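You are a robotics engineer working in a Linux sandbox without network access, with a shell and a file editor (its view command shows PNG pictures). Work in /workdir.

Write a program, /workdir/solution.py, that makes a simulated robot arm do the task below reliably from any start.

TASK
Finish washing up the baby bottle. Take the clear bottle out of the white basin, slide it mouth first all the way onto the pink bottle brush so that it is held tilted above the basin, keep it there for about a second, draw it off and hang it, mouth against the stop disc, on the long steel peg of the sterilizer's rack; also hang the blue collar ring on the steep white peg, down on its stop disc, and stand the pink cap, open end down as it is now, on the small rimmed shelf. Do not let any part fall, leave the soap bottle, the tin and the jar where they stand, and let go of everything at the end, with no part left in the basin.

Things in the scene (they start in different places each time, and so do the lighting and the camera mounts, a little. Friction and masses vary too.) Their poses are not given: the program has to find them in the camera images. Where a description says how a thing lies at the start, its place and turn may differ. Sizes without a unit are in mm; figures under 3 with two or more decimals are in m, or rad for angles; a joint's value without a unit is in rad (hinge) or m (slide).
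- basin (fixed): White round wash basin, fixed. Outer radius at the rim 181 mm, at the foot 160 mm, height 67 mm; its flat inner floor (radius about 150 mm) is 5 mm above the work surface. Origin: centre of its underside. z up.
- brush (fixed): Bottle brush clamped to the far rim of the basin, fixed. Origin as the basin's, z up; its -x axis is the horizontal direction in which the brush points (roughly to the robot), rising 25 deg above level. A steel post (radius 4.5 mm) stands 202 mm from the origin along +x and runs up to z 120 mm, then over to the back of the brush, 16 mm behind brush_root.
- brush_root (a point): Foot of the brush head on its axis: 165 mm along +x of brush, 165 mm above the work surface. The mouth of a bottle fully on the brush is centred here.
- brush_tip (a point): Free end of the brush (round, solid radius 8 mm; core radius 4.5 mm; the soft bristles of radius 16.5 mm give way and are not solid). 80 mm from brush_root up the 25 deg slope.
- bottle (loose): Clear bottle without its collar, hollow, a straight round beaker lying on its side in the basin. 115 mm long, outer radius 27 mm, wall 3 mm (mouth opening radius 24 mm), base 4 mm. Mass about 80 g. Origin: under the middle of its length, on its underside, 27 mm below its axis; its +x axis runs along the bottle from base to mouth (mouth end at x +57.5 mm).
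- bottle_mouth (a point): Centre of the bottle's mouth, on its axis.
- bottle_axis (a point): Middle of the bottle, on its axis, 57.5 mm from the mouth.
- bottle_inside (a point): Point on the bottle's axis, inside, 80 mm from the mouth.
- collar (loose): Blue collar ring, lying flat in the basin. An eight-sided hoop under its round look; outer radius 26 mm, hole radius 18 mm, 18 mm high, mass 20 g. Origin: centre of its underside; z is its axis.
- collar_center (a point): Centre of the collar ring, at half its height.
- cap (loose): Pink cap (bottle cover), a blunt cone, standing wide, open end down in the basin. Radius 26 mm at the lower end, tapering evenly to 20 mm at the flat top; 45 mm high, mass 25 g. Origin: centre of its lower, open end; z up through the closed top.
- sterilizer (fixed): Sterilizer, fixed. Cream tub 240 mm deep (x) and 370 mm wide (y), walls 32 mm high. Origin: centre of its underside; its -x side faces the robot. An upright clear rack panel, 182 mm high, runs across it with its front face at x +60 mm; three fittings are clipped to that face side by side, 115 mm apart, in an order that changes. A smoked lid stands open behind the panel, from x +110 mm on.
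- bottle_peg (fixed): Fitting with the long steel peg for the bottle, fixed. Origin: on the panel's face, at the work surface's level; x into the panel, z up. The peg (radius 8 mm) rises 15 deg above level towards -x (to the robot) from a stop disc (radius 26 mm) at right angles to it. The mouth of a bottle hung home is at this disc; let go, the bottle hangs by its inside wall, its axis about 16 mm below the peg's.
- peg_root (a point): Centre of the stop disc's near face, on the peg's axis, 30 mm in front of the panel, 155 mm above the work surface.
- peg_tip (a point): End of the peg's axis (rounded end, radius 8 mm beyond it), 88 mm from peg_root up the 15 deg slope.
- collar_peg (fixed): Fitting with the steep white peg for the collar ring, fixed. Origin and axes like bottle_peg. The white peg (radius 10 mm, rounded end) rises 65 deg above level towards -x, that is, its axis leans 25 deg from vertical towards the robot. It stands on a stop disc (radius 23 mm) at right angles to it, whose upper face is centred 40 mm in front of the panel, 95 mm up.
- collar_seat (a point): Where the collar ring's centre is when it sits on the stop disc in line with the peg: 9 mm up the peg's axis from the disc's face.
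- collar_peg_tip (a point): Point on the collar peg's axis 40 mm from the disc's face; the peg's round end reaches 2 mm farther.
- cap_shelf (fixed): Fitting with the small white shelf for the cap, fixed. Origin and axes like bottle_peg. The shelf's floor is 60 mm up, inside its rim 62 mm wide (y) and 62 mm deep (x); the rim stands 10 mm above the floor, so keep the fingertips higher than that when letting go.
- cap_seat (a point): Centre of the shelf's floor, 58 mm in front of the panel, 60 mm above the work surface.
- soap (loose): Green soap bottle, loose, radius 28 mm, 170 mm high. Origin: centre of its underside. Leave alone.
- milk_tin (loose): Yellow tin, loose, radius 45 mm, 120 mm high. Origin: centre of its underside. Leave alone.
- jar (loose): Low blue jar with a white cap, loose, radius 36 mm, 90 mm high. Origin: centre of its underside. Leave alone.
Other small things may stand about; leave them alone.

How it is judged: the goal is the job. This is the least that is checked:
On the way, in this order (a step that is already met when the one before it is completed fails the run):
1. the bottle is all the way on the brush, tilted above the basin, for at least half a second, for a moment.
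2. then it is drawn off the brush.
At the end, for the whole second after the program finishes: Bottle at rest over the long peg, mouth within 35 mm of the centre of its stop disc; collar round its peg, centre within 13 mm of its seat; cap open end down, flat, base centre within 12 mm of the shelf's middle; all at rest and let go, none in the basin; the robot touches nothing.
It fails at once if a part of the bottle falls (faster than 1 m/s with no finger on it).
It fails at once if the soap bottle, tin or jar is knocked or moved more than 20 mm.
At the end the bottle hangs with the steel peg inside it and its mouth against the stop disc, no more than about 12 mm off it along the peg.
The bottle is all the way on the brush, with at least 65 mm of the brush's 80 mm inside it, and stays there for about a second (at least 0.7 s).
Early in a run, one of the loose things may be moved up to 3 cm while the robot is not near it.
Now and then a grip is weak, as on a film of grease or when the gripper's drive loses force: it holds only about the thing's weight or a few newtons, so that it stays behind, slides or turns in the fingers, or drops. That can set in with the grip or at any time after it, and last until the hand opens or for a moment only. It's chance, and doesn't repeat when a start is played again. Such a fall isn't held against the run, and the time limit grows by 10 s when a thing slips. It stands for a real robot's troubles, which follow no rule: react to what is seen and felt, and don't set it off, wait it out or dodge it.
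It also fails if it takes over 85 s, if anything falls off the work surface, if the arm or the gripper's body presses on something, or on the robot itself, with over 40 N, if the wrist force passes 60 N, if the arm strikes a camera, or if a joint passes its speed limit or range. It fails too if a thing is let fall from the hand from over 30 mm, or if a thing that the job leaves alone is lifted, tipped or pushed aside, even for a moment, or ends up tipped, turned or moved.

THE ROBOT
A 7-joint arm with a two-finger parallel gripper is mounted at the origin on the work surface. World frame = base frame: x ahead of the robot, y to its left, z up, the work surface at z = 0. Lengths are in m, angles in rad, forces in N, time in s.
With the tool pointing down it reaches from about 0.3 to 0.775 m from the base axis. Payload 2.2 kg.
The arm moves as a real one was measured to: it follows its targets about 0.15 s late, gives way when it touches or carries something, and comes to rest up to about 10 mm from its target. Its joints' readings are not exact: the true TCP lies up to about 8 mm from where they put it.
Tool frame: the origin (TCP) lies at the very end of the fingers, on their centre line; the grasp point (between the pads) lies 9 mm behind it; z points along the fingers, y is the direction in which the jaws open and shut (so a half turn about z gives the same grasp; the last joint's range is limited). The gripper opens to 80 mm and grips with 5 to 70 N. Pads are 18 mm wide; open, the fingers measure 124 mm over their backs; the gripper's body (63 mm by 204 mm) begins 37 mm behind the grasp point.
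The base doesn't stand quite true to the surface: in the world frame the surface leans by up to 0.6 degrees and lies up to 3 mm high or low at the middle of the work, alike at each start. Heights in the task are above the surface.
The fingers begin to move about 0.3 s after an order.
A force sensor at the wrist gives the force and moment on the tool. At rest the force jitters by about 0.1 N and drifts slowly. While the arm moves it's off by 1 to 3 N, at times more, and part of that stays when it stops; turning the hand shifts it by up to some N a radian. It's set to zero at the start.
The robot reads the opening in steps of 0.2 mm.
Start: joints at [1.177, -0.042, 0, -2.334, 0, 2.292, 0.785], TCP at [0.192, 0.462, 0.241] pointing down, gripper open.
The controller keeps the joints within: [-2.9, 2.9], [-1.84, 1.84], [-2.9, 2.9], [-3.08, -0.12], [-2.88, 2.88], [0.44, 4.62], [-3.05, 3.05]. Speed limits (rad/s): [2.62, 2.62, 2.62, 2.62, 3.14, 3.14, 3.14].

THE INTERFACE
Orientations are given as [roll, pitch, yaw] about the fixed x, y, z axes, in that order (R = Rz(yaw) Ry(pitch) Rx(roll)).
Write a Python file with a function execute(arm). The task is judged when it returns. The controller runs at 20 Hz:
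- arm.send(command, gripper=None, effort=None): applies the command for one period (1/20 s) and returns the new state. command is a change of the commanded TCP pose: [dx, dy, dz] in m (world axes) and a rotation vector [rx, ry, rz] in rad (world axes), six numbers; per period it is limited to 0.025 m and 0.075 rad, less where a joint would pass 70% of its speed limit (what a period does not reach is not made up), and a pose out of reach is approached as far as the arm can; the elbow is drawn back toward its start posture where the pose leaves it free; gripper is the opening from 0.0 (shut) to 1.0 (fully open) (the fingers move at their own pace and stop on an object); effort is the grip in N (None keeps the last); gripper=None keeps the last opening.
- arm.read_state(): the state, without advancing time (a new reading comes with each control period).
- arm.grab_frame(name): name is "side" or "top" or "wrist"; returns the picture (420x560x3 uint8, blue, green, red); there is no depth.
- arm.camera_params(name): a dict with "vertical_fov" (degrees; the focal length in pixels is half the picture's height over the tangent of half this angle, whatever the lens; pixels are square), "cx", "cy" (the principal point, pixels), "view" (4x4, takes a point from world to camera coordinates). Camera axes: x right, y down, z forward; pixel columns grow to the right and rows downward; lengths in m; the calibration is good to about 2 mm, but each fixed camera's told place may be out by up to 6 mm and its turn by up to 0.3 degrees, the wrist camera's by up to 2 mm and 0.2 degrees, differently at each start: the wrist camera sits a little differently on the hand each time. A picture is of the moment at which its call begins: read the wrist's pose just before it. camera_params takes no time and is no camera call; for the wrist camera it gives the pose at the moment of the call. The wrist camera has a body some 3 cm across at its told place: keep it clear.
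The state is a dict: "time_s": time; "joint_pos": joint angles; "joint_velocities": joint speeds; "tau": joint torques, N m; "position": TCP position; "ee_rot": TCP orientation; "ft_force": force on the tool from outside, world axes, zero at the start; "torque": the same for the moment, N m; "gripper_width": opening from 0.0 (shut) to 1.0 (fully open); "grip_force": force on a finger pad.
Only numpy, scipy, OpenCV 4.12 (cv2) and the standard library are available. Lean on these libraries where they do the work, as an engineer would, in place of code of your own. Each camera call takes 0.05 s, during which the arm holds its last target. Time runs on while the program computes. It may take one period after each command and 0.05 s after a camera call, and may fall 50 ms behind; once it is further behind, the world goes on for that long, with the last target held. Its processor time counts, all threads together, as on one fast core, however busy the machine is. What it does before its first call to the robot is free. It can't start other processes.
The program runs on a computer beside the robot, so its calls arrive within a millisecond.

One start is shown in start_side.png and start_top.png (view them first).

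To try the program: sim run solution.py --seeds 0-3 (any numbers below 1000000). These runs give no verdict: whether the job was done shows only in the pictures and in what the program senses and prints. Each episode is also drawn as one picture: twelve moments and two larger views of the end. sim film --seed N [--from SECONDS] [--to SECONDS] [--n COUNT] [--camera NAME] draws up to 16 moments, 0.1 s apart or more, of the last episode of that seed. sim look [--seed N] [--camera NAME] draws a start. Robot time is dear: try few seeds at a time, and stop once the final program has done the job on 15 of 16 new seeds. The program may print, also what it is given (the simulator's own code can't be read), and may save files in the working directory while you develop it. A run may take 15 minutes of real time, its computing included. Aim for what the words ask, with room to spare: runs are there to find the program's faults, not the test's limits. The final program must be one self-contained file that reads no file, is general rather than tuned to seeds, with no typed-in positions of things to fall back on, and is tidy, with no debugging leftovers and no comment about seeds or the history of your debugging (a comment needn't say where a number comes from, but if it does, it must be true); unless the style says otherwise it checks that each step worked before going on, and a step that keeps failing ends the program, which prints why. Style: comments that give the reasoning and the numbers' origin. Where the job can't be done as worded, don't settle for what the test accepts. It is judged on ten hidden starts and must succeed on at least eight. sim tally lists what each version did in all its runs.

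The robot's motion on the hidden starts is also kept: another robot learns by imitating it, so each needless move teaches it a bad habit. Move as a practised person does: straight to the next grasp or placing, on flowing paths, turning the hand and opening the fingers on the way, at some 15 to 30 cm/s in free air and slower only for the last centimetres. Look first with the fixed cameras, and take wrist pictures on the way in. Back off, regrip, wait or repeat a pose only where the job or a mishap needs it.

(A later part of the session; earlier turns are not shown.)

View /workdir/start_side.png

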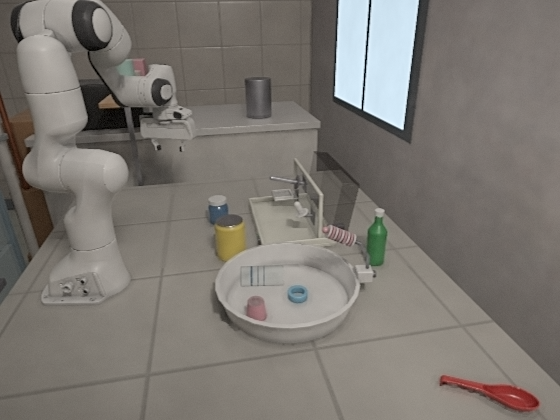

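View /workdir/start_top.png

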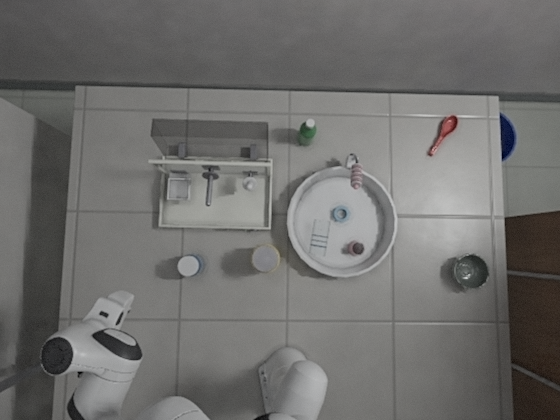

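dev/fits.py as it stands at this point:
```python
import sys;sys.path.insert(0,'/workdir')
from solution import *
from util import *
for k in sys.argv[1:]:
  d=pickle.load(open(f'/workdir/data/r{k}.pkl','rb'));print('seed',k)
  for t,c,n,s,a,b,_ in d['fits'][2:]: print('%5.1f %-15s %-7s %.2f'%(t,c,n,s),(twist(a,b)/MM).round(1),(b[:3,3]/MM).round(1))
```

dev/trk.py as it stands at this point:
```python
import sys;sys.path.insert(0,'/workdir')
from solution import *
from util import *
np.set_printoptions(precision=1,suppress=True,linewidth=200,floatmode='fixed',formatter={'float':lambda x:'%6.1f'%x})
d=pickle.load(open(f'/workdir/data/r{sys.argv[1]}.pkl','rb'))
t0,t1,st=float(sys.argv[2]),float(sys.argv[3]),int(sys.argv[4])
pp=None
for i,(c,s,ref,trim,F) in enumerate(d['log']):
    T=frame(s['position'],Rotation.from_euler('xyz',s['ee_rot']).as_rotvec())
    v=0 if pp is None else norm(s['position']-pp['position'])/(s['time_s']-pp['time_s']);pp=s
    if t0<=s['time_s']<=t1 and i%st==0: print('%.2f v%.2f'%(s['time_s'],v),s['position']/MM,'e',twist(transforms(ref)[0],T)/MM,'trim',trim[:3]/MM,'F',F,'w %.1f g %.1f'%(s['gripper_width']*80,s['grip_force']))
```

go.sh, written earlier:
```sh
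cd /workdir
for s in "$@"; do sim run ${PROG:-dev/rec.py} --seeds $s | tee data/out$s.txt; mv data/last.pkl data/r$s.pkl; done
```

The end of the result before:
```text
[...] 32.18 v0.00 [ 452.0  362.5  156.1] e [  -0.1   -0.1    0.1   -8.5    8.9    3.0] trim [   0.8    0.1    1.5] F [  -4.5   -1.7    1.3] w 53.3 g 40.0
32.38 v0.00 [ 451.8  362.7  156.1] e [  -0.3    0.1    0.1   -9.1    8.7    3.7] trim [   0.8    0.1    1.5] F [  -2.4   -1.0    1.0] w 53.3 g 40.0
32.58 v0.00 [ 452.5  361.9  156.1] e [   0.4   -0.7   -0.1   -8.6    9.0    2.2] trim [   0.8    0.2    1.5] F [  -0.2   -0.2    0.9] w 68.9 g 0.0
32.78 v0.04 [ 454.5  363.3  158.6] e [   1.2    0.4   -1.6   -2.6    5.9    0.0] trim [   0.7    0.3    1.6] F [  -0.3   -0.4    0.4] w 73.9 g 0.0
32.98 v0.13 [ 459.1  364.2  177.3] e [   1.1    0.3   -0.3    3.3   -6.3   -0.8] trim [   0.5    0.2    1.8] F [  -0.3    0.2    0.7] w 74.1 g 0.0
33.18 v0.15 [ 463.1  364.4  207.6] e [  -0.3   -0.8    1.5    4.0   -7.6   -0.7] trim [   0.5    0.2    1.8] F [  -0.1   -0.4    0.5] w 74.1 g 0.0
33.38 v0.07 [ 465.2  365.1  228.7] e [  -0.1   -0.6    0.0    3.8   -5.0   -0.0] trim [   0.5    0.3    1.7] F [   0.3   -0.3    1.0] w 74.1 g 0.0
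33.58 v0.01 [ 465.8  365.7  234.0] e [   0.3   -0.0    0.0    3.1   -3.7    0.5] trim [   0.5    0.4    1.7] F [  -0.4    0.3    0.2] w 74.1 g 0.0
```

```bash
cd /workdir && time bash dev/go.sh 2 3 6 10
```

```text
seed 2: ran (38.73 s, 0.68 s of it while the program computed)
  peaks (forces smoothed over 0.04 s; joint_speed as a share of its limit): {'wrist_N': 6.91, 'joint_speed': 0.55}
  printed:
          touch cap [-0.3 -0.8 -1.9] [-0.3 -0.9  4.8]
     12.1 s  cap: in place
     21.8 s  collar: it ran into something
          touch collar [-1.1 -1.2 -0.7] [-2.6 -2.1  4.8]
     24.3 s  collar: in place
     31.8 s  bottle: washed, 84 mm onto the brush
          touch bottle [-12.5  -0.3   0.8] [-4.  -0.2  0.8]
     37.3 s  bottle: in place
     37.3 s  all done
seed 2 drawn, picture: /workdir/pics/film_33_2.png
1 run
seed 3: ran (37.47 s, 0.67 s of it while the program computed)
  peaks (forces smoothed over 0.04 s; joint_speed as a share of its limit): {'wrist_N': 5.45, 'joint_speed': 0.5}
  printed:
          touch cap [-0.4 -0.4 -2. ] [-1.  -0.6  4.1]
     11.6 s  cap: in place
          touch collar [-0.2 -0.4 -2.6] [-2.5 -1.4  5.1]
     22.4 s  collar: in place
     30.6 s  bottle: washed, 84 mm onto the brush
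          touch bottle [-12.5  -0.4   0.6] [-4.2 -0.3  0.9]
     36.1 s  bottle: in place
     36.1 s  all done
seed 3 drawn, picture: /workdir/pics/film_34_3.png
1 run
seed 6: ran (37.28 s, 0.58 s of it while the program computed)
  peaks (forces smoothed over 0.04 s; joint_speed as a share of its limit): {'wrist_N': 6.39, 'joint_speed': 0.54}
  printed:
          touch cap [ 0.9 -0.5 -0.8] [-0.7 -1.1  3.6]
     12.3 s  cap: in place
          touch collar [-0.3 -0.5  1.4] [-4.1 -1.6  6.8]
     23.0 s  collar: in place
     30.3 s  bottle: washed, 83 mm onto the brush
          touch bottle [-13.5  -0.2  -0.3] [-3.4 -0.9  1.6]
     35.9 s  bottle: in place
     35.9 s  all done
seed 6 drawn, picture: /workdir/pics/film_35_6.png
1 run
seed 10: ran (36.71 s, 0.71 s of it while the program computed)
  peaks (forces smoothed over 0.04 s; joint_speed as a share of its limit): {'wrist_N': 8.63, 'joint_speed': 0.5}
  printed:
          touch cap [ 0.5 -0.4 -1.3] [-0.8 -0.7  3.8]
     10.4 s  cap: in place
     19.2 s  collar: it ran into something
          touch collar [ 0.5 -0.5  5.1] [-1.8 -1.1  3.5]
     21.1 s  collar: in place
     28.5 s  bottle: washed, 84 mm onto the brush
          touch bottle [-8.7 -0.7  0.4] [-2.6 -1.6  6.8]
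     35.3 s  bottle: in place
     35.3 s  all done
seed 10 drawn, picture: /workdir/pics/film_36_10.png
1 run

real	3m57.489s
user	0m0.148s
sys	0m0.037s
```

```bash
cd /workdir/dev && python3 fits.py 2 10; python3 trk.py 2 20.4 23.6 1;python3 trk.py 10 18 20.5 1; python3 trk.py 10 32 34.5 1
```

View /workdir/pics/film_36_10.png

```text
seed 2
  4.4 refine_station  basin   0.85 [-0.9 -2.5  0.5 -0.   0.   0. ] [ 497.5 -247.2    0.1]
  4.4 refine_part     cap     1.00 [-2.7  2.5  2.8  0.  -0.   0. ] [ 513.8 -237.3    7.4]
  4.4 refine_part     collar  0.96 [-1.5  1.5  3.5 -0.   0.  -0. ] [ 413.  -277.2    8.1]
  4.5 refine_part     bottle  0.56 [-2.8  1.8  3.3 -0.  -0.   6.3] [ 464.  -202.2   34.9]
  4.9 refine_part     cap     0.99 [-1.3  1.   1.  -0.   0.  -0. ] [ 512.5 -236.3    8.4]
  7.1 look_in_hand    cap     1.00 [-0.8 -0.3 -0.3  0.1  0.1 -0. ] [ 507.  -234.6   67.4]
  9.5 look_in_hand    cap     0.92 [ 0.3 -0.1 -0.7  0.4  1.2 -0. ] [584.5 225.  173.8]
  9.5 refine_station  rack    0.93 [-2.1 -0.7  5.8  7.8 -8.1  1.4] [586.3 215.    6.4]
 10.1 look_in_hand    cap     0.95 [ 0.   0.2  0.   0.2  0.5 -0. ] [587.2 215.9  98.6]
 10.1 refine_station  rack    0.66 [ 1.6 -0.3 -0.3 -5.4 -8.3  8. ] [581.9 214.6   6.1]
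 12.1 refine_station  rack    0.82 [ 0.5 -1.   0.9  2.  -0.9 -3.4] [586.4 215.6   6.9]
 12.1 check_placed    cap     0.73 [-1.5  1.7  0.7  6.4  1.  -0.4] [584.  215.   67.6]
 14.9 refine_station  basin   0.77 [-0.  -5.4  0.4 -0.   0.  -0. ] [ 484.4 -232.2    0. ]
 14.9 refine_part     collar  0.97 [ 1.6  0.2 -0.4 -0.   0.   0. ] [ 408.5 -277.1    7.8]
 14.9 refine_part     bottle  0.65 [ 2.8 -2.1  3.8 -0.  -0.   1.2] [ 460.6 -203.1   35.4]
 15.4 refine_part     collar  0.93 [-0.2  1.4  0.4 -0.   0.  -0. ] [ 408.3 -275.7    8.1]
 17.5 look_in_hand    collar  0.94 [-0.7  0.7 -0.6 -1.5  2.1 -0. ] [ 408.6 -274.3   66.8]
 20.4 look_in_hand    collar  0.90 [-0.  -0.2 -0.8 -0.2  2.  -0. ] [556.2 306.4 191.5]
 20.4 refine_station  rack    0.82 [-0.9  0.6 -1.5  5.4  3.1 -4.7] [583.5 218.3   5.5]
 20.8 look_in_hand    collar  0.92 [ 0.  -0.2  0.1 -0.1  1.5 -0. ] [565.1 328.  159. ]
 20.8 refine_station  rack    0.91 [-0.2 -0.2 -0.6  0.3 -1.   1.7] [583.3 218.1   4.9]
 24.4 refine_station  rack    0.73 [-0.1 -0.8  1.4  0.8  3.5 -2.3] [583.2 217.3   6.3]
 24.4 check_placed    collar  0.95 [-0.5  0.1 -1.1  1.1 -0.1  1. ] [587.3 331.9  98.2]
 26.5 refine_station  basin   0.94 [ 0.9 -0.   0.2 -0.  -0.   0. ] [ 487.4 -228.8   -0.2]
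 26.5 refine_part     bottle  0.61 [-0.7  0.4 -0.2 -0.  -0.  -0.8] [ 462.9 -199.7   35.2]
 27.0 refine_part     bottle  0.63 [ 0.3 -2.   0.5 -0.  -0.   2.9] [ 463.2 -198.6   35.8]
 29.0 look_in_hand    bottle  0.68 [  0.2   1.9   0.5 -18.8 -14.2   4.5] [ 471.7 -199.6   89. ]
 29.6 look_in_hand    bottle  0.78 [ 0.   0.1 -0.  -0.2 -1.6  1.3] [ 524.1 -232.6  198.3]
 29.6 refine_station  basin   0.94 [-0.8  0.1  0.6 -0.   0.  -0. ] [ 485.6 -232.7    0.2]
 31.8 look_in_hand    bottle  0.53 [ 0.  -0.  -0.1 -0.4  0.  -1. ] [ 647.4 -274.   163. ]
 33.2 look_in_hand    bottle  0.75 [-0.   0.   0.   0.8  0.6  1.3] [ 530.4 -218.6  217.1]
 34.3 look_in_hand    bottle  0.79 [-0.   0.   0.1  0.1 -0.9  0.2] [481.3  67.6 197. ]
 34.6 look_in_hand    bottle  0.80 [ 0.  -0.  -0.  -0.1  0.2 -0.2] [500.5  92.2 190.4]
 37.4 refine_station  rack    0.84 [  0.4  -0.4  -2.2 -15.6  -6.3  -4.1] [585.5 210.9   4.1]
 37.4 check_placed    bottle  0.63 [ 2.4  0.6  0.9  1.4 -6.3  2. ] [615.7  98.8 146.2]
seed 10
  3.7 refine_station  basin   0.79 [0.8 0.1 0.5 0.  0.  0. ] [ 530.3 -179.8   -0.3]
  3.7 refine_part     cap     0.98 [ 0.6  0.7  0.3  0.  -0.   0. ] [ 468.  -107.1    4.9]
  3.8 refine_part     collar  0.00 [0. 0. 0. 0. 0. 0.] [ 446.3 -227.8    4.7]
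  3.8 refine_part     bottle  0.64 [ -2.1  -1.4   0.6   0.    0.  -23.5] [ 610.3 -202.5   32.3]
  4.3 refine_part     cap     0.98 [-0.9  0.6  1.   0.  -0.   0. ] [ 467.  -106.5    5.9]
  6.4 look_in_hand    cap     1.00 [-2.  -1.1 -0.5 -0.8  0.1 -0. ] [ 459.4 -106.7   64.2]
  7.8 look_in_hand    cap     1.00 [ 0.1  0.1 -0.3  0.   0.2  0. ] [481.4 172.8 161.2]
  7.8 refine_station  rack    1.00 [ 0.9  0.2  4.8 -0.8 -0.  -4.4] [513.7 306.7   5.3]
  8.4 look_in_hand    cap     0.85 [ 0.  -0.1 -0.1 -0.1  0.  -0. ] [523.2 191.  104. ]
  8.4 refine_station  rack    0.90 [ 1.4  0.1 -2.6 -6.1 -9.2  1.5] [513.1 306.8   2.7]
 10.5 refine_station  rack    0.90 [ 0.5 -0.3  0.2 -0.6 -2.7  0.5] [513.6 306.5   2.9]
 10.5 check_placed    cap     0.90 [ 1.2  0.1 -1.   4.6 -6.4  0.2] [531.2 191.3  63.1]
 13.1 refine_station  basin   0.93 [-0.1  2.1 -0.1  0.  -0.  -0. ] [ 526.2 -177.8   -0.4]
 13.1 refine_part     collar  1.00 [ 1.2  1.5  2.1 -0.   0.  -0. ] [ 444.6 -226.4    6.8]
 13.1 refine_part     bottle  0.62 [ -0.2  -1.5   3.6   0.    0.  -13.5] [ 606.3 -196.6   35.3]
 13.6 refine_part     collar  0.91 [-0.2  1.3  1.  -0.   0.   0. ] [ 444.4 -225.1    7.8]
 15.7 look_in_hand    collar  0.85 [-1.5  1.7 -0.8 -1.1  1.7 -0. ] [ 443.6 -222.4   66.1]
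 18.0 look_in_hand    collar  0.85 [-0.  -0.2 -0.1 -0.5  1.9  0.2] [488.7 280.5 177.6]
 18.0 refine_station  rack    0.77 [  0.6  -0.4  -1.    1.6 -17.7  -4.1] [512.2 308.2   1.9]
 18.3 look_in_hand    collar  0.84 [-0.1  0.1 -0.2 -0.4  2.2  0.1] [498.9 303.5 159.3]
 18.3 refine_station  rack    0.87 [ 1.1 -0.3 -1.4 -5.7  2.  -0.8] [511.3 313.8   0.5]
 21.1 refine_station  rack    0.76 [-0.1 -0.2  1.1 -3.8 -1.   0.2] [511.2 313.6   1.7]
 21.1 check_placed    collar  0.86 [ 0.6 -0.7  2.4  2.1  3.6  1.2] [520.  315.8  95.1]
 22.9 refine_station  basin   1.00 [-0.5  0.1  0.1 -0.   0.   0. ] [ 529.8 -171.8   -0.2]
 22.9 refine_part     bottle  0.72 [ -2.3  -2.    4.8  -0.   -0.  -18.9] [ 610.1 -194.1   36.5]
 23.7 refine_part     bottle  0.67 [-0.9 -0.4 -1.1 -0.  -0.   0.4] [ 609.3 -194.5   35.3]
 25.7 look_in_hand    bottle  0.83 [  0.4   2.2   0.5  -7.6 -16.3  -1.8] [ 597.9 -188.9   86.2]
 26.3 look_in_hand    bottle  0.79 [ 0.1 -0.  -0.  -0.5 -0.8 -0.7] [ 564.2 -179.   194. ]
 26.3 refine_station  basin   0.93 [ 1.3 -0.5  0.5 -0.  -0.  -0. ] [ 529.7 -176.3    0.1]
 28.6 look_in_hand    bottle  0.65 [0.  0.1 0.1 0.8 0.5 1.7] [ 698.  -194.4  163.2]
 30.0 look_in_hand    bottle  0.81 [-0.  -0.  -0.1 -0.7 -0.3 -1.1] [ 581.1 -162.2  216.6]
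 32.3 look_in_hand    bottle  0.79 [-0.  -0.   0.  -0.1  0.3  0.3] [400.9 398.6 187.9]
 32.5 look_in_hand    bottle  0.78 [ 0.   0.   0.  -0.1 -0.2  0. ] [401.2 412.9 185. ]
 35.4 refine_station  rack    0.84 [-0.   3.5  1.1 18.6  0.6  2.7] [511.2 313.1   2.8]
 35.4 check_placed    bottle  0.58 [1.6 0.1 4.3 1.6 6.6 0.3] [521.5 432.4 146.7]
20.47 v0.14 [ 552.8  316.1  190.3] e [  -0.0   -0.6   -3.1   -5.2    3.5   -2.8] trim [   0.3   -1.2    0.9] F [  -0.8    0.4   -0.3] w 50.0 g 24.9
20.52 v0.11 [ 553.9  319.4  185.9] e [  -0.2   -3.7    0.1   -7.6    5.0   -0.7] trim [   0.3   -1.2    0.9] F [  -0.6    1.3    0.1] w 50.0 g 24.9
20.57 v0.10 [ 555.6  321.8  181.8] e [  -0.4   -4.2    1.2   -7.7    4.2   -1.5] trim [   0.3   -1.1    0.9] F [  -0.9    0.3   -0.8] w 50.0 g 24.9
20.62 v0.10 [ 557.4  323.8  177.4] e [  -0.7   -4.0    1.9   -7.5    3.1   -2.2] trim [   0.3   -1.0    0.9] F [  -0.2   -0.0   -0.3] w 50.0 g 24.9
20.67 v0.11 [ 559.3  325.6  172.5] e [  -1.3   -3.5    1.8   -7.3    2.5   -2.8] trim [   0.3   -0.9    0.9] F [   0.1    0.7    0.3] w 50.0 g 24.9
20.72 v0.11 [ 561.2  327.0  167.3] e [  -1.8   -2.9    1.3   -7.0    2.4   -3.1] trim [   0.3   -0.8    0.8] F [   0.4    0.4    0.4] w 50.0 g 24.9
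20.82 v0.10 [ 565.2  328.7  157.8] e [  -1.2   -1.6   -2.1   -6.2    3.1   -2.9] trim [   0.4   -0.7    0.8] F [   0.1    0.5   -0.2] w 50.0 g 24.9
20.87 v0.08 [ 567.1  329.2  154.2] e [  -2.2   -1.4   -0.2   -5.9    3.3   -2.9] trim [   0.4   -0.7    0.8] F [  -0.4    0.2   -0.2] w 50.0 g 24.9
20.92 v0.07 [ 568.9  329.5  151.2] e [  -2.1   -1.2    0.2   -5.4    3.3   -3.3] trim [   0.5   -0.6    0.9] F [  -0.1   -0.9   -0.4] w 50.0 g 24.9
20.97 v0.07 [ 570.7  329.6  148.2] e [  -1.9   -1.2    0.5   -5.0    3.4   -3.9] trim [   0.6   -0.6    0.8] F [   0.1    0.1    0.5] w 50.0 g 24.9
21.02 v0.07 [ 572.4  329.5  144.9] e [  -1.6   -1.4    0.5   -4.4    3.8   -4.6] trim [   0.7   -0.5    0.8] F [   0.5   -0.5    0.5] w 50.0 g 24.9
21.07 v0.08 [ 574.1  329.5  141.4] e [  -1.5   -1.5    0.2   -3.6    4.5   -5.3] trim [   0.7   -0.4    0.8] F [   0.5    0.6    0.5] w 50.0 g 24.9
21.12 v0.08 [ 575.7  329.7  137.8] e [  -1.4   -1.5   -0.2   -2.7    5.4   -5.8] trim [   0.8   -0.4    0.8] F [  -0.1    0.2    0.4] w 50.0 g 24.9
21.17 v0.08 [ 577.2  329.8  134.2] e [  -1.3   -1.4   -0.6   -1.7    6.1   -6.0] trim [   0.9   -0.3    0.8] F [  -0.3   -0.3    0.4] w 50.0 g 24.9
21.22 v0.08 [ 578.7  330.0  130.7] e [  -1.2   -1.3   -0.9   -1.1    6.3   -5.6] trim [   0.9   -0.3    0.8] F [  -0.4   -0.1    0.2] w 50.0 g 24.9
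21.27 v0.07 [ 580.3  330.2  127.5] e [  -1.1   -1.3   -1.0   -0.9    6.1   -4.8] trim [   1.0   -0.2    0.9] F [  -0.6    0.6   -0.1] w 50.0 g 24.9
21.32 v0.07 [ 581.8  330.4  124.6] e [  -1.0   -1.2   -1.0   -1.1    5.4   -4.0] trim [   1.0   -0.2    0.9] F [  -0.2    0.2   -0.3] w 50.0 g 24.9
21.37 v0.06 [ 583.2  330.5  122.0] e [  -0.9   -1.2   -0.9   -1.6    4.4   -3.2] trim [   1.0   -0.1    1.0] F [  -0.1    0.3    0.0] w 50.0 g 24.9
21.42 v0.05 [ 584.4  330.6  119.7] e [  -0.8   -1.2   -0.7   -2.4    3.3   -2.3] trim [   1.1   -0.1    1.0] F [  -0.1   -0.1   -0.1] w 50.0 g 24.9
21.47 v0.05 [ 585.5  330.7  117.7] e [  -0.8   -1.2   -0.5   -3.3    2.1   -1.4] trim [   1.1    0.0    1.0] F [   0.3    0.0   -0.2] w 50.0 g 24.9
21.52 v0.04 [ 586.5  330.8  116.0] e [  -0.8   -1.1   -0.3   -4.2    1.2   -0.7] trim [   1.2    0.1    1.1] F [  -0.3   -0.5   -0.1] w 50.0 g 24.9
21.57 v0.03 [ 587.3  330.9  114.5] e [  -0.8   -1.1   -0.2   -4.6    0.7   -0.3] trim [   1.2    0.1    1.1] F [   0.3   -0.2   -0.3] w 50.0 g 24.9
21.62 v0.03 [ 588.0  331.0  113.1] e [  -0.8   -1.0   -0.2   -4.8    0.5   -0.1] trim [   1.3    0.2    1.1] F [  -0.1   -0.6   -0.3] w 50.0 g 24.9
21.67 v0.03 [ 588.7  331.1  111.8] e [  -0.7   -1.0   -0.2   -4.8    0.5    0.0] trim [   1.3    0.2    1.1] F [  -0.2   -0.2   -0.2] w 50.0 g 24.9
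21.72 v0.03 [ 589.3  331.2  110.6] e [  -0.7   -0.9   -0.2   -4.7    0.5    0.1] trim [   1.3    0.3    1.1] F [  -0.3   -0.2    0.5] w 50.0 g 24.9
21.77 v0.03 [ 590.0  331.3  109.3] e [  -0.6   -0.8   -0.3   -4.5    0.6    0.1] trim [   1.4    0.3    1.1] F [  -0.5   -0.6    0.5] w 50.0 g 24.9
21.82 v0.02 [ 590.6  331.5  108.5] e [  -0.4   -0.7   -0.0   -3.7   -0.0    0.4] trim [   1.4    0.4    1.1] F [  -0.0   -0.5    0.1] w 50.0 g 24.9
21.87 v0.02 [ 591.2  332.0  108.9] e [   0.5    0.5    0.4   -2.5   -1.3    0.9] trim [   1.4    0.4    1.1] F [  -5.2   -2.4    9.0] w 50.0 g 24.9
21.92 v0.01 [ 591.4  332.2  109.0] e [   0.7    0.6    0.5   -2.4   -1.4    1.0] trim [   1.4    0.4    1.1] F [  -1.9   -1.4    3.1] w 50.0 g 24.9
21.97 v0.00 [ 591.4  332.2  109.0] e [   0.8    0.7    0.6   -2.7   -1.4    1.1] trim [   1.3    0.3    1.1] F [  -1.3   -1.1    2.9] w 50.0 g 24.9
22.02 v0.00 [ 591.4  332.2  109.1] e [   0.8    0.7    0.6   -3.0   -1.3    1.0] trim [   1.3    0.3    1.0] F [  -1.7   -1.1    2.4] w 50.0 g 24.9
22.07 v0.00 [ 591.5  332.2  109.1] e [   0.8    0.7    0.6   -3.2   -1.1    0.9] trim [   1.2    0.2    1.0] F [  -1.3   -1.2    1.8] w 50.0 g 24.9
22.12 v0.00 [ 591.5  332.2  109.2] e [   0.8    0.7    0.7   -3.5   -0.9    0.7] trim [   1.2    0.2    1.0] F [  -0.8   -0.8    1.3] w 50.0 g 24.9
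22.17 v0.00 [ 591.5  332.2  109.2] e [   0.9    0.7    0.7   -3.7   -0.7    0.6] trim [   1.1    0.2    0.9] F [  -1.0   -0.8    1.5] w 50.0 g 24.9
22.22 v0.00 [ 591.5  332.2  109.2] e [   0.9    0.7    0.7   -3.8   -0.5    0.5] trim [   1.1    0.1    0.9] F [  -1.2   -0.8    1.5] w 50.0 g 24.9
22.27 v0.00 [ 591.5  332.2  109.2] e [   0.9    0.7    0.7   -3.9   -0.2    0.4] trim [   1.0    0.1    0.9] F [  -1.1   -0.6    1.6] w 50.0 g 24.9
22.32 v0.00 [ 591.5  332.2  109.2] e [   0.9    0.7    0.6   -3.7   -0.2    0.4] trim [   1.0    0.0    0.8] F [  -1.1   -0.6    1.5] w 50.0 g 24.9
22.37 v0.00 [ 591.5  332.2  109.2] e [   0.9    0.7    0.5   -3.3   -0.3    0.4] trim [   0.9   -0.0    0.8] F [  -0.9   -0.5    1.4] w 50.0 g 24.9
22.42 v0.00 [ 591.5  332.2  109.2] e [   1.1    0.7    0.2   -2.8   -0.6    0.5] trim [   0.9   -0.1    0.8] F [  -0.7   -0.6    1.4] w 50.0 g 24.9
22.47 v0.00 [ 591.5  332.2  109.1] e [   1.2    0.7   -0.2   -2.3   -1.0    0.7] trim [   0.8   -0.1    0.7] F [  -0.6   -0.7    1.6] w 50.0 g 24.9
22.52 v0.00 [ 591.5  332.2  109.2] e [   1.5    0.6   -0.9   -1.8   -1.3    0.8] trim [   0.7   -0.1    0.8] F [  -0.6   -0.8    1.5] w 50.0 g 24.9
22.57 v0.01 [ 591.2  332.1  109.2] e [   1.5    0.5   -1.7   -1.9   -1.0    0.7] trim [   0.7   -0.2    0.8] F [  -0.0   -0.5    1.2] w 50.0 g 24.9
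22.62 v0.02 [ 590.4  331.7  109.1] e [   1.1    0.1   -2.6   -2.6   -0.0    0.6] trim [   0.6   -0.2    0.9] F [   0.5   -0.4   -0.7] w 50.0 g 24.9
22.67 v0.02 [ 589.6  331.4  109.5] e [   0.6   -0.3   -3.0   -2.9    0.8    0.4] trim [   0.5   -0.2    1.0] F [   0.4   -0.4   -0.6] w 50.0 g 24.9
22.72 v0.02 [ 589.0  331.3  110.1] e [   0.2   -0.5   -3.0   -2.9    1.1    0.3] trim [   0.5   -0.2    1.2] F [   0.1   -0.1   -0.8] w 50.0 g 24.9
22.77 v0.01 [ 588.7  331.3  110.7] e [  -0.0   -0.6   -2.5   -2.7    1.0    0.3] trim [   0.4   -0.1    1.4] F [   0.2    0.1   -0.4] w 50.0 g 24.9
22.82 v0.01 [ 588.7  331.4  111.1] e [  -0.2   -0.6   -1.8   -2.4    0.9    0.2] trim [   0.5   -0.1    1.6] F [  -0.2   -0.3   -0.3] w 50.0 g 24.9
22.87 v0.00 [ 588.7  331.4  111.2] e [  -0.5   -0.6   -1.2   -2.2    1.0    0.0] trim [   0.5   -0.1    1.7] F [   0.6    0.3    0.2] w 50.0 g 24.9
22.92 v0.00 [ 588.9  331.4  111.3] e [  -0.8   -0.7   -0.3   -1.8    1.0   -0.1] trim [   0.5   -0.0    1.7] F [   0.3    0.1   -0.7] w 50.0 g 24.9
22.97 v0.00 [ 589.0  331.3  111.2] e [  -1.1   -0.8    0.7   -1.4    0.9   -0.3] trim [   0.5   -0.0    1.7] F [   0.3    0.2   -0.3] w 50.0 g 24.9
23.02 v0.01 [ 589.2  331.1  110.7] e [  -1.4   -1.0    1.2   -0.8    1.0   -0.4] trim [   0.6    0.0    1.7] F [   0.1    0.1   -0.3] w 50.0 g 24.9
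23.07 v0.02 [ 589.5  330.9  109.7] e [  -1.6   -1.2    1.3   -0.5    1.3   -0.5] trim [   0.7    0.1    1.6] F [   0.1    0.1    0.1] w 50.0 g 24.9
23.12 v0.03 [ 590.1  330.9  108.4] e [  -1.7   -1.3    1.2   -0.3    1.4   -0.6] trim [   0.8    0.2    1.6] F [  -0.1    0.1   -0.5] w 50.0 g 24.9
23.17 v0.02 [ 590.7  331.5  108.7] e [   0.7    0.6    0.3    1.8   -0.7    0.3] trim [   0.8    0.2    1.6] F [  -2.6   -2.1    4.8] w 50.0 g 24.9
23.22 v0.01 [ 591.0  331.7  108.8] e [   1.0    0.9    0.4    2.0   -1.0    0.5] trim [   0.7    0.1    1.5] F [  -1.0   -0.5    2.0] w 50.0 g 24.9
23.27 v0.00 [ 591.1  331.8  108.9] e [   1.0    0.9    0.5    1.6   -1.3    0.6] trim [   0.7    0.1    1.5] F [  -1.1   -0.2    2.6] w 50.0 g 24.9
23.32 v0.00 [ 591.1  331.8  109.0] e [   1.0    0.9    0.6    1.1   -1.6    0.7] trim [   0.6    0.0    1.5] F [  -1.0   -0.2    1.4] w 50.0 g 24.9
23.37 v0.00 [ 591.1  331.8  109.0] e [   1.1    0.9    0.6    0.6   -1.7    0.6] trim [   0.5   -0.0    1.5] F [  -0.6   -0.0    0.6] w 50.0 g 24.9
23.42 v0.00 [ 591.1  331.8  109.0] e [   1.1    0.9    0.6    0.3   -1.8    0.5] trim [   0.5   -0.1    1.4] F [  -0.5    0.3    0.7] w 50.0 g 24.9
23.47 v0.00 [ 591.1  331.8  109.0] e [   1.1    0.9    0.6    0.0   -1.7    0.4] trim [   0.4   -0.1    1.4] F [  -0.7    0.1    0.5] w 52.2 g 0.0
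23.52 v0.01 [ 591.2  331.5  108.8] e [   1.2    0.7    0.4   -0.5   -1.5    0.1] trim [   0.3   -0.2    1.3] F [   0.0    0.0   -0.1] w 56.1 g 0.0
23.57 v0.01 [ 591.3  331.2  108.5] e [   1.2    0.4    0.0   -1.0   -1.1   -0.2] trim [   0.3   -0.2    1.3] F [  -0.1    0.0   -0.1] w 60.7 g 0.0
18.01 v0.13 [ 487.7  289.6  181.6] e [   0.6   -0.4   -2.1   -3.7    5.8    2.9] trim [   0.1   -1.3    0.8] F [   0.6   -0.7   -0.2] w 52.6 g 25.0
18.06 v0.10 [ 489.3  293.4  178.6] e [   0.0   -3.7   -0.5   -5.8   12.5    4.8] trim [   0.1   -1.3    0.9] F [   0.1    0.7    0.6] w 52.6 g 25.0
18.11 v0.09 [ 491.4  296.1  175.5] e [   0.2   -4.1    0.4   -6.2   11.8    4.1] trim [   0.1   -1.2    0.9] F [   0.3    0.4   -0.2] w 52.6 g 25.0
18.16 v0.10 [ 493.6  298.3  171.7] e [   0.2   -4.0    1.1   -6.5    8.4    3.1] trim [   0.1   -1.1    0.9] F [  -0.2   -0.1    0.4] w 52.6 g 25.0
18.21 v0.11 [ 495.5  300.1  167.1] e [  -0.2   -3.6    1.1   -6.5    5.5    2.1] trim [   0.1   -1.0    0.8] F [   0.2   -0.5    0.1] w 52.6 g 25.0
18.31 v0.11 [ 498.7  302.7  157.3] e [  -0.4   -2.2   -2.1   -4.8    2.8    1.8] trim [   0.1   -0.9    0.8] F [   0.9   -0.7   -0.2] w 52.6 g 25.0
18.36 v0.09 [ 500.3  303.6  153.3] e [  -2.1   -2.3    0.0   -3.7    2.6    2.2] trim [   0.1   -0.8    0.9] F [  -0.6   -0.3   -0.7] w 52.6 g 25.0
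18.41 v0.08 [ 502.0  304.5  150.0] e [  -2.2   -2.2    0.4   -3.5    2.2    2.1] trim [   0.2   -0.7    0.9] F [   0.3   -0.5   -0.2] w 52.6 g 25.0
18.46 v0.08 [ 503.7  305.3  146.7] e [  -2.1   -2.1    0.6   -4.0    1.8    1.6] trim [   0.3   -0.7    0.9] F [   0.0    0.3   -0.3] w 52.6 g 25.0
18.51 v0.08 [ 505.6  306.2  143.3] e [  -1.8   -2.0    0.6   -4.6    1.6    1.0] trim [   0.3   -0.6    0.8] F [  -0.6   -0.3    0.1] w 52.6 g 25.0
18.56 v0.08 [ 507.4  307.1  139.7] e [  -1.5   -1.9    0.3   -5.0    1.6    0.5] trim [   0.4   -0.5    0.8] F [   0.4   -0.8   -0.2] w 52.6 g 25.0
18.61 v0.08 [ 509.2  308.1  136.0] e [  -1.1   -1.8   -0.1   -5.2    1.7    0.3] trim [   0.5   -0.4    0.8] F [  -0.5   -0.4   -0.1] w 52.6 g 25.0
18.66 v0.08 [ 510.9  309.0  132.3] e [  -0.9   -1.7   -0.5   -5.4    1.7    0.4] trim [   0.5   -0.4    0.8] F [   0.1    0.1   -0.2] w 52.6 g 25.0
18.71 v0.08 [ 512.5  309.8  128.7] e [  -0.8   -1.5   -0.9   -5.4    1.6    0.5] trim [   0.6   -0.3    0.8] F [   0.0   -0.2   -0.4] w 52.6 g 25.0
18.76 v0.08 [ 513.9  310.6  125.2] e [  -0.7   -1.4   -1.1   -5.4    1.7    0.9] trim [   0.6   -0.2    0.9] F [   0.1    0.2   -0.3] w 52.6 g 25.0
18.81 v0.07 [ 515.3  311.4  122.0] e [  -0.8   -1.2   -1.1   -5.3    1.8    1.6] trim [   0.6   -0.2    0.9] F [   0.0    0.5   -0.9] w 52.6 g 25.0
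18.86 v0.06 [ 516.6  312.0  119.2] e [  -0.9   -1.0   -1.0   -5.0    2.1    2.0] trim [   0.6   -0.1    0.9] F [   0.1    0.2   -0.7] w 52.6 g 25.0
18.91 v0.06 [ 517.8  312.4  116.6] e [  -1.0   -0.8   -0.8   -4.5    2.6    2.1] trim [   0.7   -0.1    1.0] F [   0.3    0.6   -1.0] w 52.6 g 25.0
18.96 v0.05 [ 518.9  312.7  114.3] e [  -1.0   -0.7   -0.6   -4.1    2.8    1.9] trim [   0.7   -0.1    1.0] F [  -0.1    0.0   -0.1] w 52.6 g 25.0
19.01 v0.04 [ 520.0  312.8  112.4] e [  -1.0   -0.7   -0.3   -3.7    2.8    1.7] trim [   0.8   -0.0    1.1] F [   0.4   -0.2   -0.1] w 52.6 g 25.0
19.06 v0.04 [ 520.9  312.8  110.6] e [  -0.9   -0.8   -0.2   -3.3    2.8    1.3] trim [   0.8    0.0    1.1] F [   0.3   -0.2   -0.1] w 52.6 g 25.0
19.11 v0.04 [ 521.8  312.7  109.0] e [  -0.9   -0.9   -0.1   -3.2    2.5    1.0] trim [   0.9    0.1    1.1] F [  -0.0    0.4    0.2] w 52.6 g 25.0
19.16 v0.03 [ 522.6  312.8  107.9] e [  -0.7   -0.9    0.2   -2.5    1.4    1.1] trim [   0.9    0.1    1.1] F [  -0.2   -0.2   -0.3] w 52.6 g 25.1
19.21 v0.01 [ 522.9  313.0  108.2] e [   0.3    0.2    0.3   -2.1   -0.0    1.4] trim [   0.9    0.1    1.1] F [  -9.8   -4.1   12.7] w 52.6 g 25.0
19.26 v0.00 [ 523.0  313.1  108.3] e [   0.3    0.3    0.4   -2.5   -0.4    1.3] trim [   0.9    0.1    1.1] F [  -3.9   -1.5    5.8] w 52.6 g 25.0
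19.31 v0.00 [ 523.0  313.1  108.3] e [   0.4    0.3    0.4   -2.9   -0.7    1.2] trim [   0.9    0.1    1.1] F [  -3.5   -1.6    5.5] w 52.6 g 25.0
19.36 v0.00 [ 523.1  313.2  108.4] e [   0.4    0.4    0.5   -3.0   -0.7    1.1] trim [   0.9    0.1    1.0] F [  -3.4   -1.7    4.6] w 52.6 g 25.0
19.41 v0.00 [ 523.1  313.2  108.5] e [   0.5    0.4    0.5   -3.0   -0.7    1.0] trim [   0.8    0.0    1.0] F [  -3.1   -1.3    4.2] w 52.6 g 25.0
19.46 v0.00 [ 523.2  313.3  108.5] e [   0.6    0.5    0.6   -3.0   -0.6    1.0] trim [   0.8    0.0    1.0] F [  -2.9   -1.3    3.9] w 52.6 g 25.0
19.51 v0.00 [ 523.3  313.3  108.6] e [   0.7    0.5    0.6   -3.0   -0.5    1.0] trim [   0.8   -0.0    0.9] F [  -2.4   -1.1    3.7] w 52.6 g 25.0
19.56 v0.00 [ 523.3  313.3  108.6] e [   0.7    0.5    0.7   -3.1   -0.3    1.0] trim [   0.7   -0.1    0.9] F [  -2.3   -1.1    3.3] w 52.6 g 25.0
19.61 v0.00 [ 523.3  313.3  108.6] e [   0.7    0.5    0.6   -3.1   -0.0    1.0] trim [   0.7   -0.1    0.9] F [  -2.4   -1.2    3.4] w 52.6 g 25.0
19.66 v0.00 [ 523.3  313.3  108.6] e [   0.7    0.5    0.6   -3.1    0.1    0.9] trim [   0.7   -0.1    0.8] F [  -2.4   -1.1    3.6] w 52.6 g 25.0
19.71 v0.00 [ 523.3  313.3  108.6] e [   0.7    0.5    0.5   -3.0    0.1    0.9] trim [   0.6   -0.1    0.8] F [  -2.2   -1.1    3.5] w 52.6 g 25.0
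19.76 v0.00 [ 523.3  313.3  108.6] e [   0.7    0.4    0.4   -2.7   -0.0    0.9] trim [   0.6   -0.2    0.8] F [  -2.2   -1.0    3.5] w 52.6 g 25.0
19.81 v0.00 [ 523.3  313.3  108.6] e [   0.8    0.4    0.3   -2.4   -0.2    0.9] trim [   0.5   -0.2    0.7] F [  -2.0   -1.2    3.4] w 52.6 g 25.0
19.86 v0.00 [ 523.3  313.3  108.6] e [   0.8    0.3    0.2   -2.2   -0.3    0.9] trim [   0.5   -0.2    0.7] F [  -2.0   -1.1    3.4] w 52.6 g 25.0
19.91 v0.00 [ 523.3  313.3  108.6] e [   0.0    0.0    0.0   -2.1   -0.4    0.9] trim [   0.5   -0.2    0.7] F [  -1.8   -1.1    3.5] w 52.6 g 25.0
19.96 v0.00 [ 523.3  313.3  108.6] e [   0.0   -0.0    0.0   -2.0   -0.3    0.8] trim [   0.5   -0.2    0.7] F [  -2.0   -1.2    3.3] w 52.6 g 25.0
20.01 v0.00 [ 523.4  313.3  108.6] e [   0.1    0.0    0.1   -1.9   -0.1    0.7] trim [   0.5   -0.2    0.7] F [  -2.1   -1.3    3.1] w 52.6 g 25.0
20.06 v0.00 [ 523.4  313.3  108.6] e [   0.1    0.0    0.1   -1.8    0.2    0.6] trim [   0.5   -0.2    0.7] F [  -2.4   -1.4    3.0] w 52.6 g 25.0
20.11 v0.00 [ 523.4  313.3  108.7] e [   0.1    0.0    0.1   -1.6    0.4    0.5] trim [   0.5   -0.2    0.7] F [  -2.3   -1.2    3.4] w 52.6 g 25.0
20.16 v0.00 [ 523.4  313.3  108.6] e [   0.1   -0.0    0.1   -1.4    0.5    0.5] trim [   0.5   -0.2    0.7] F [  -2.3   -1.1    3.3] w 52.6 g 25.0
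20.21 v0.00 [ 523.4  313.3  108.6] e [   0.1   -0.0    0.0   -1.3    0.5    0.6] trim [   0.5   -0.2    0.7] F [  -2.2   -1.1    3.5] w 54.8 g 0.0
20.26 v0.01 [ 523.4  313.2  108.4] e [   0.1   -0.2   -0.2   -1.5    0.9    0.7] trim [   0.4   -0.2    0.7] F [   0.4    0.1   -0.2] w 58.7 g 0.0
20.31 v0.01 [ 523.3  313.0  108.2] e [   0.0   -0.3   -0.4   -1.5    1.1    0.7] trim [   0.4   -0.2    0.7] F [   0.5    0.3   -0.3] w 63.5 g 0.0
20.36 v0.00 [ 523.3  312.8  108.1] e [   0.0   -0.5   -0.7   -1.5    1.2    0.8] trim [   0.4   -0.2    0.7] F [   0.3    0.4   -0.5] w 68.2 g 0.0
20.41 v0.00 [ 523.2  312.8  108.0] e [   0.1   -0.5   -1.0   -1.4    1.1    0.9] trim [   0.4   -0.2    0.8] F [   0.4   -0.0   -0.5] w 71.9 g 0.0
20.46 v0.00 [ 523.1  312.8  108.0] e [   0.2   -0.4   -1.6   -1.6    1.2    1.0] trim [   0.4   -0.1    0.8] F [   0.3    0.1   -0.3] w 73.2 g 0.0
32.01 v0.21 [ 348.5  348.0  201.8] e [  -0.7   -2.1   -0.3   -3.8    0.3    2.7] trim [   0.3   -1.0    1.7] F [  -0.1   -0.3    0.5] w 53.7 g 40.0
32.06 v0.20 [ 343.4  356.8  201.1] e [  -0.4   -1.9   -0.2   -3.6    0.4    2.7] trim [   0.3   -1.0    1.7] F [  -0.0    0.1   -0.5] w 53.7 g 40.0
32.11 v0.20 [ 338.5  365.3  200.4] e [  -0.2   -1.8   -0.1   -3.5    0.6    2.6] trim [   0.3   -0.9    1.7] F [  -0.6    0.1   -0.5] w 53.7 g 40.0
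32.16 v0.18 [ 334.1  373.3  199.6] e [  -0.1   -1.8   -0.1   -3.5    0.7    2.5] trim [   0.3   -0.9    1.7] F [  -1.1    0.6    0.4] w 53.7 g 40.0
32.21 v0.17 [ 330.3  380.7  198.8] e [  -0.0   -1.9   -0.1   -3.5    0.6    2.5] trim [   0.3   -0.9    1.7] F [  -0.5    0.3    0.3] w 53.7 g 40.0
32.26 v0.15 [ 327.6  387.6  197.8] e [  -0.1   -1.8   -0.1   -3.4    0.4    2.7] trim [   0.3   -0.8    1.7] F [  -1.1   -0.2    0.1] w 53.7 g 40.0
32.36 v0.11 [ 326.3  398.4  195.8] e [  -0.5    0.8   -0.5   -3.2   -1.0    3.7] trim [   0.3   -0.8    1.7] F [  -0.9    0.2   -0.5] w 53.7 g 40.0
32.41 v0.07 [ 327.9  401.5  194.5] e [  -1.7   -2.0    0.1   -3.3    0.5    2.1] trim [   0.3   -0.8    1.7] F [  -1.1    0.4   -0.0] w 53.7 g 40.0
32.51 v0.09 [ 336.1  405.4  192.2] e [   0.1   -1.7   -0.0   -2.6   -1.3    1.2] trim [   0.4   -0.8    1.7] F [  -1.1    0.4    0.1] w 53.7 g 40.0
32.56 v0.11 [ 341.4  406.8  190.9] e [  -3.0   -2.6    1.0   -1.7   -1.7   -1.5] trim [   0.4   -0.7    1.7] F [  -0.1    0.3    0.2] w 53.7 g 40.0
32.61 v0.12 [ 347.2  408.1  189.4] e [  -3.6   -2.3    1.2   -1.0   -2.9   -3.9] trim [   0.4   -0.7    1.7] F [  -0.2   -0.8    0.3] w 53.7 g 40.0
32.66 v0.14 [ 354.1  409.6  188.0] e [  -3.3   -1.8    1.4    0.3   -4.9   -3.5] trim [   0.5   -0.6    1.7] F [  -0.9   -0.5    0.4] w 53.7 g 40.0
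32.71 v0.16 [ 361.7  411.0  186.3] e [  -2.4   -1.3    1.4    1.9   -6.2   -2.0] trim [   0.6   -0.6    1.6] F [  -0.6    0.3    0.1] w 53.7 g 40.0
32.76 v0.16 [ 369.2  411.8  184.3] e [  -1.6   -1.3    1.2    1.5   -5.2   -0.9] trim [   0.6   -0.6    1.6] F [   0.3    0.3   -0.3] w 53.7 g 40.0
32.81 v0.16 [ 376.7  412.3  182.0] e [  -0.8   -1.5    0.8    0.4   -3.4   -0.3] trim [   0.6   -0.5    1.6] F [  -0.1    0.1   -0.2] w 53.7 g 40.0
32.86 v0.15 [ 383.8  413.0  179.4] e [  -0.2   -1.7    0.3   -0.4   -1.8   -0.1] trim [   0.7   -0.5    1.6] F [   0.6   -0.5   -0.3] w 53.7 g 40.0
32.91 v0.15 [ 390.6  413.7  176.7] e [   0.1   -1.8   -0.1   -0.9   -0.6    0.0] trim [   0.7   -0.5    1.6] F [   1.1    0.1   -0.6] w 53.7 g 40.0
32.96 v0.14 [ 397.0  414.5  173.9] e [   0.1   -1.7   -0.4   -1.3    0.3    0.1] trim [   0.7   -0.4    1.6] F [   1.1   -0.4    0.2] w 53.7 g 40.0
33.01 v0.13 [ 403.1  415.3  171.2] e [  -0.1   -1.6   -0.5   -1.5    0.7    0.3] trim [   0.7   -0.4    1.6] F [   0.5   -0.9    0.2] w 53.7 g 40.0
33.06 v0.13 [ 408.8  416.2  168.5] e [  -0.3   -1.4   -0.5   -1.7    0.7    0.5] trim [   0.7   -0.4    1.6] F [   0.3   -0.2   -0.4] w 53.7 g 40.0
33.11 v0.12 [ 414.1  416.9  166.0] e [  -0.6   -1.4   -0.3   -1.9    0.6    0.6] trim [   0.7   -0.3    1.6] F [  -0.0   -0.1   -0.4] w 53.7 g 40.0
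33.16 v0.11 [ 419.1  417.5  163.7] e [  -0.8   -1.4   -0.0   -2.1    0.2    0.7] trim [   0.7   -0.3    1.6] F [  -0.5    0.5   -0.3] w 53.7 g 40.0
33.21 v0.10 [ 423.9  418.1  162.0] e [  -0.7   -1.3    0.6   -1.7   -1.0    0.7] trim [   0.7   -0.2    1.6] F [  -0.8   -0.1    0.7] w 53.7 g 40.0
33.26 v0.09 [ 428.2  418.7  161.0] e [  -0.5   -1.2    1.5   -1.2   -2.1    0.7] trim [   0.7   -0.2    1.6] F [   0.3    0.2    2.0] w 53.7 g 40.0
33.31 v0.07 [ 431.8  419.0  160.0] e [  -0.4   -1.3    2.2   -1.4   -2.6    0.7] trim [   0.8   -0.2    1.5] F [   0.2    0.2    1.3] w 53.7 g 40.0
33.36 v0.06 [ 434.9  419.3  159.2] e [  -0.2   -1.4    2.6   -1.5   -3.2    0.7] trim [   0.8   -0.1    1.4] F [   0.3    0.5    1.9] w 53.7 g 40.0
33.41 v0.05 [ 437.4  419.6  158.5] e [  -0.1   -1.4    3.0   -1.8   -3.7    0.9] trim [   0.8   -0.0    1.3] F [  -0.6    0.6    2.7] w 53.7 g 40.0
33.46 v0.04 [ 439.6  419.9  157.9] e [   0.1   -1.3    3.1   -1.9   -4.2    1.0] trim [   0.8    0.0    1.2] F [   0.2    0.3    2.5] w 53.7 g 40.0
33.51 v0.04 [ 441.4  420.2  157.4] e [   0.2   -1.1    3.2   -2.1   -4.6    1.1] trim [   0.8    0.1    1.0] F [   0.6   -0.0    3.1] w 53.7 g 40.0
33.56 v0.03 [ 443.0  420.5  157.0] e [   0.4   -1.0    3.2   -2.2   -4.8    1.2] trim [   0.8    0.2    0.8] F [   0.3    0.1    3.0] w 53.7 g 40.0
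33.61 v0.03 [ 444.4  420.9  156.6] e [   0.5   -0.8    3.2   -2.3   -5.0    1.3] trim [   0.7    0.2    0.6] F [   0.2    0.1    3.4] w 53.7 g 40.0
33.66 v0.03 [ 445.8  421.2  156.2] e [   0.6   -0.6    3.1   -2.0   -4.7    0.9] trim [   0.7    0.3    0.5] F [   0.2    0.0    4.4] w 53.7 g 40.0
33.71 v0.02 [ 446.5  421.4  156.0] e [   0.1   -0.6    3.2   -2.4   -2.3    0.9] trim [   0.7    0.3    0.3] F [  -0.0    0.1    4.3] w 53.7 g 40.0
33.76 v0.00 [ 446.5  421.3  156.0] e [  -0.0   -0.1    0.0   -3.8    1.2    1.2] trim [   0.7    0.3    0.3] F [  -2.6   -1.6    6.8] w 53.7 g 40.0
33.81 v0.00 [ 446.5  421.3  156.1] e [  -0.1   -0.1    0.1   -4.7    3.5    1.4] trim [   0.7    0.3    0.3] F [  -3.0   -1.5    6.1] w 53.7 g 40.0
33.86 v0.00 [ 446.4  421.3  156.1] e [  -0.1   -0.0    0.1   -4.6    4.4    1.4] trim [   0.7    0.3    0.3] F [  -2.3   -1.1    4.2] w 53.7 g 40.0
33.91 v0.00 [ 446.4  421.3  156.0] e [  -0.1   -0.0    0.1   -4.5    4.7    1.2] trim [   0.7    0.3    0.3] F [  -1.6   -1.6    4.8] w 53.7 g 40.0
33.96 v0.00 [ 446.4  421.4  156.0] e [  -0.1   -0.0    0.0   -4.5    5.1    1.1] trim [   0.7    0.3    0.3] F [  -2.2   -2.0    5.4] w 53.7 g 40.0
34.01 v0.00 [ 446.4  421.4  156.0] e [  -0.1   -0.0    0.0   -4.6    5.3    1.0] trim [   0.7    0.3    0.3] F [  -2.6   -2.6    5.9] w 53.7 g 40.0
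34.06 v0.00 [ 446.4  421.4  156.0] e [  -0.1    0.0   -0.0   -4.7    5.4    0.9] trim [   0.7    0.3    0.3] F [  -2.7   -2.7    6.5] w 55.9 g 0.0
34.11 v0.01 [ 446.6  421.2  155.8] e [   0.1   -0.2   -0.2   -5.3    5.3    0.7] trim [   0.7    0.3    0.3] F [  -0.4   -0.7    0.8] w 59.8 g 0.0
34.16 v0.01 [ 446.7  420.9  155.7] e [   0.2   -0.4   -0.4   -5.7    5.2    0.5] trim [   0.7    0.3    0.3] F [   0.3   -0.2    1.7] w 64.3 g 0.0
34.21 v0.00 [ 446.8  420.8  155.5] e [   0.3   -0.6   -0.6   -6.0    5.2    0.4] trim [   0.7    0.3    0.3] F [  -0.1   -0.4    1.0] w 69.3 g 0.0
34.26 v0.00 [ 446.8  420.8  155.5] e [   0.2   -0.6   -1.0   -6.1    5.3    0.3] trim [   0.7    0.4    0.3] F [  -0.0    0.0    1.3] w 72.4 g 0.0
34.31 v0.00 [ 446.9  420.9  155.6] e [   0.3   -0.5   -1.5   -5.8    5.1    0.3] trim [   0.7    0.4    0.4] F [  -0.0   -0.4    1.0] w 73.4 g 0.0
34.36 v0.02 [ 447.2  421.3  156.3] e [   0.5   -0.1   -2.0   -4.8    4.1    0.3] trim [   0.7    0.4    0.5] F [  -0.1   -0.3    0.7] w 73.9 g 0.0
34.41 v0.04 [ 447.6  421.7  158.1] e [   0.8    0.2   -2.3   -3.0    1.9    0.3] trim [   0.6    0.4    0.6] F [   0.1   -0.0    0.1] w 73.9 g 0.0
34.46 v0.06 [ 448.1  422.0  161.2] e [   0.9    0.3   -2.1   -1.2   -0.6    0.2] trim [   0.6    0.4    0.7] F [  -0.2   -0.0    0.1] w 73.9 g 0.0
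```

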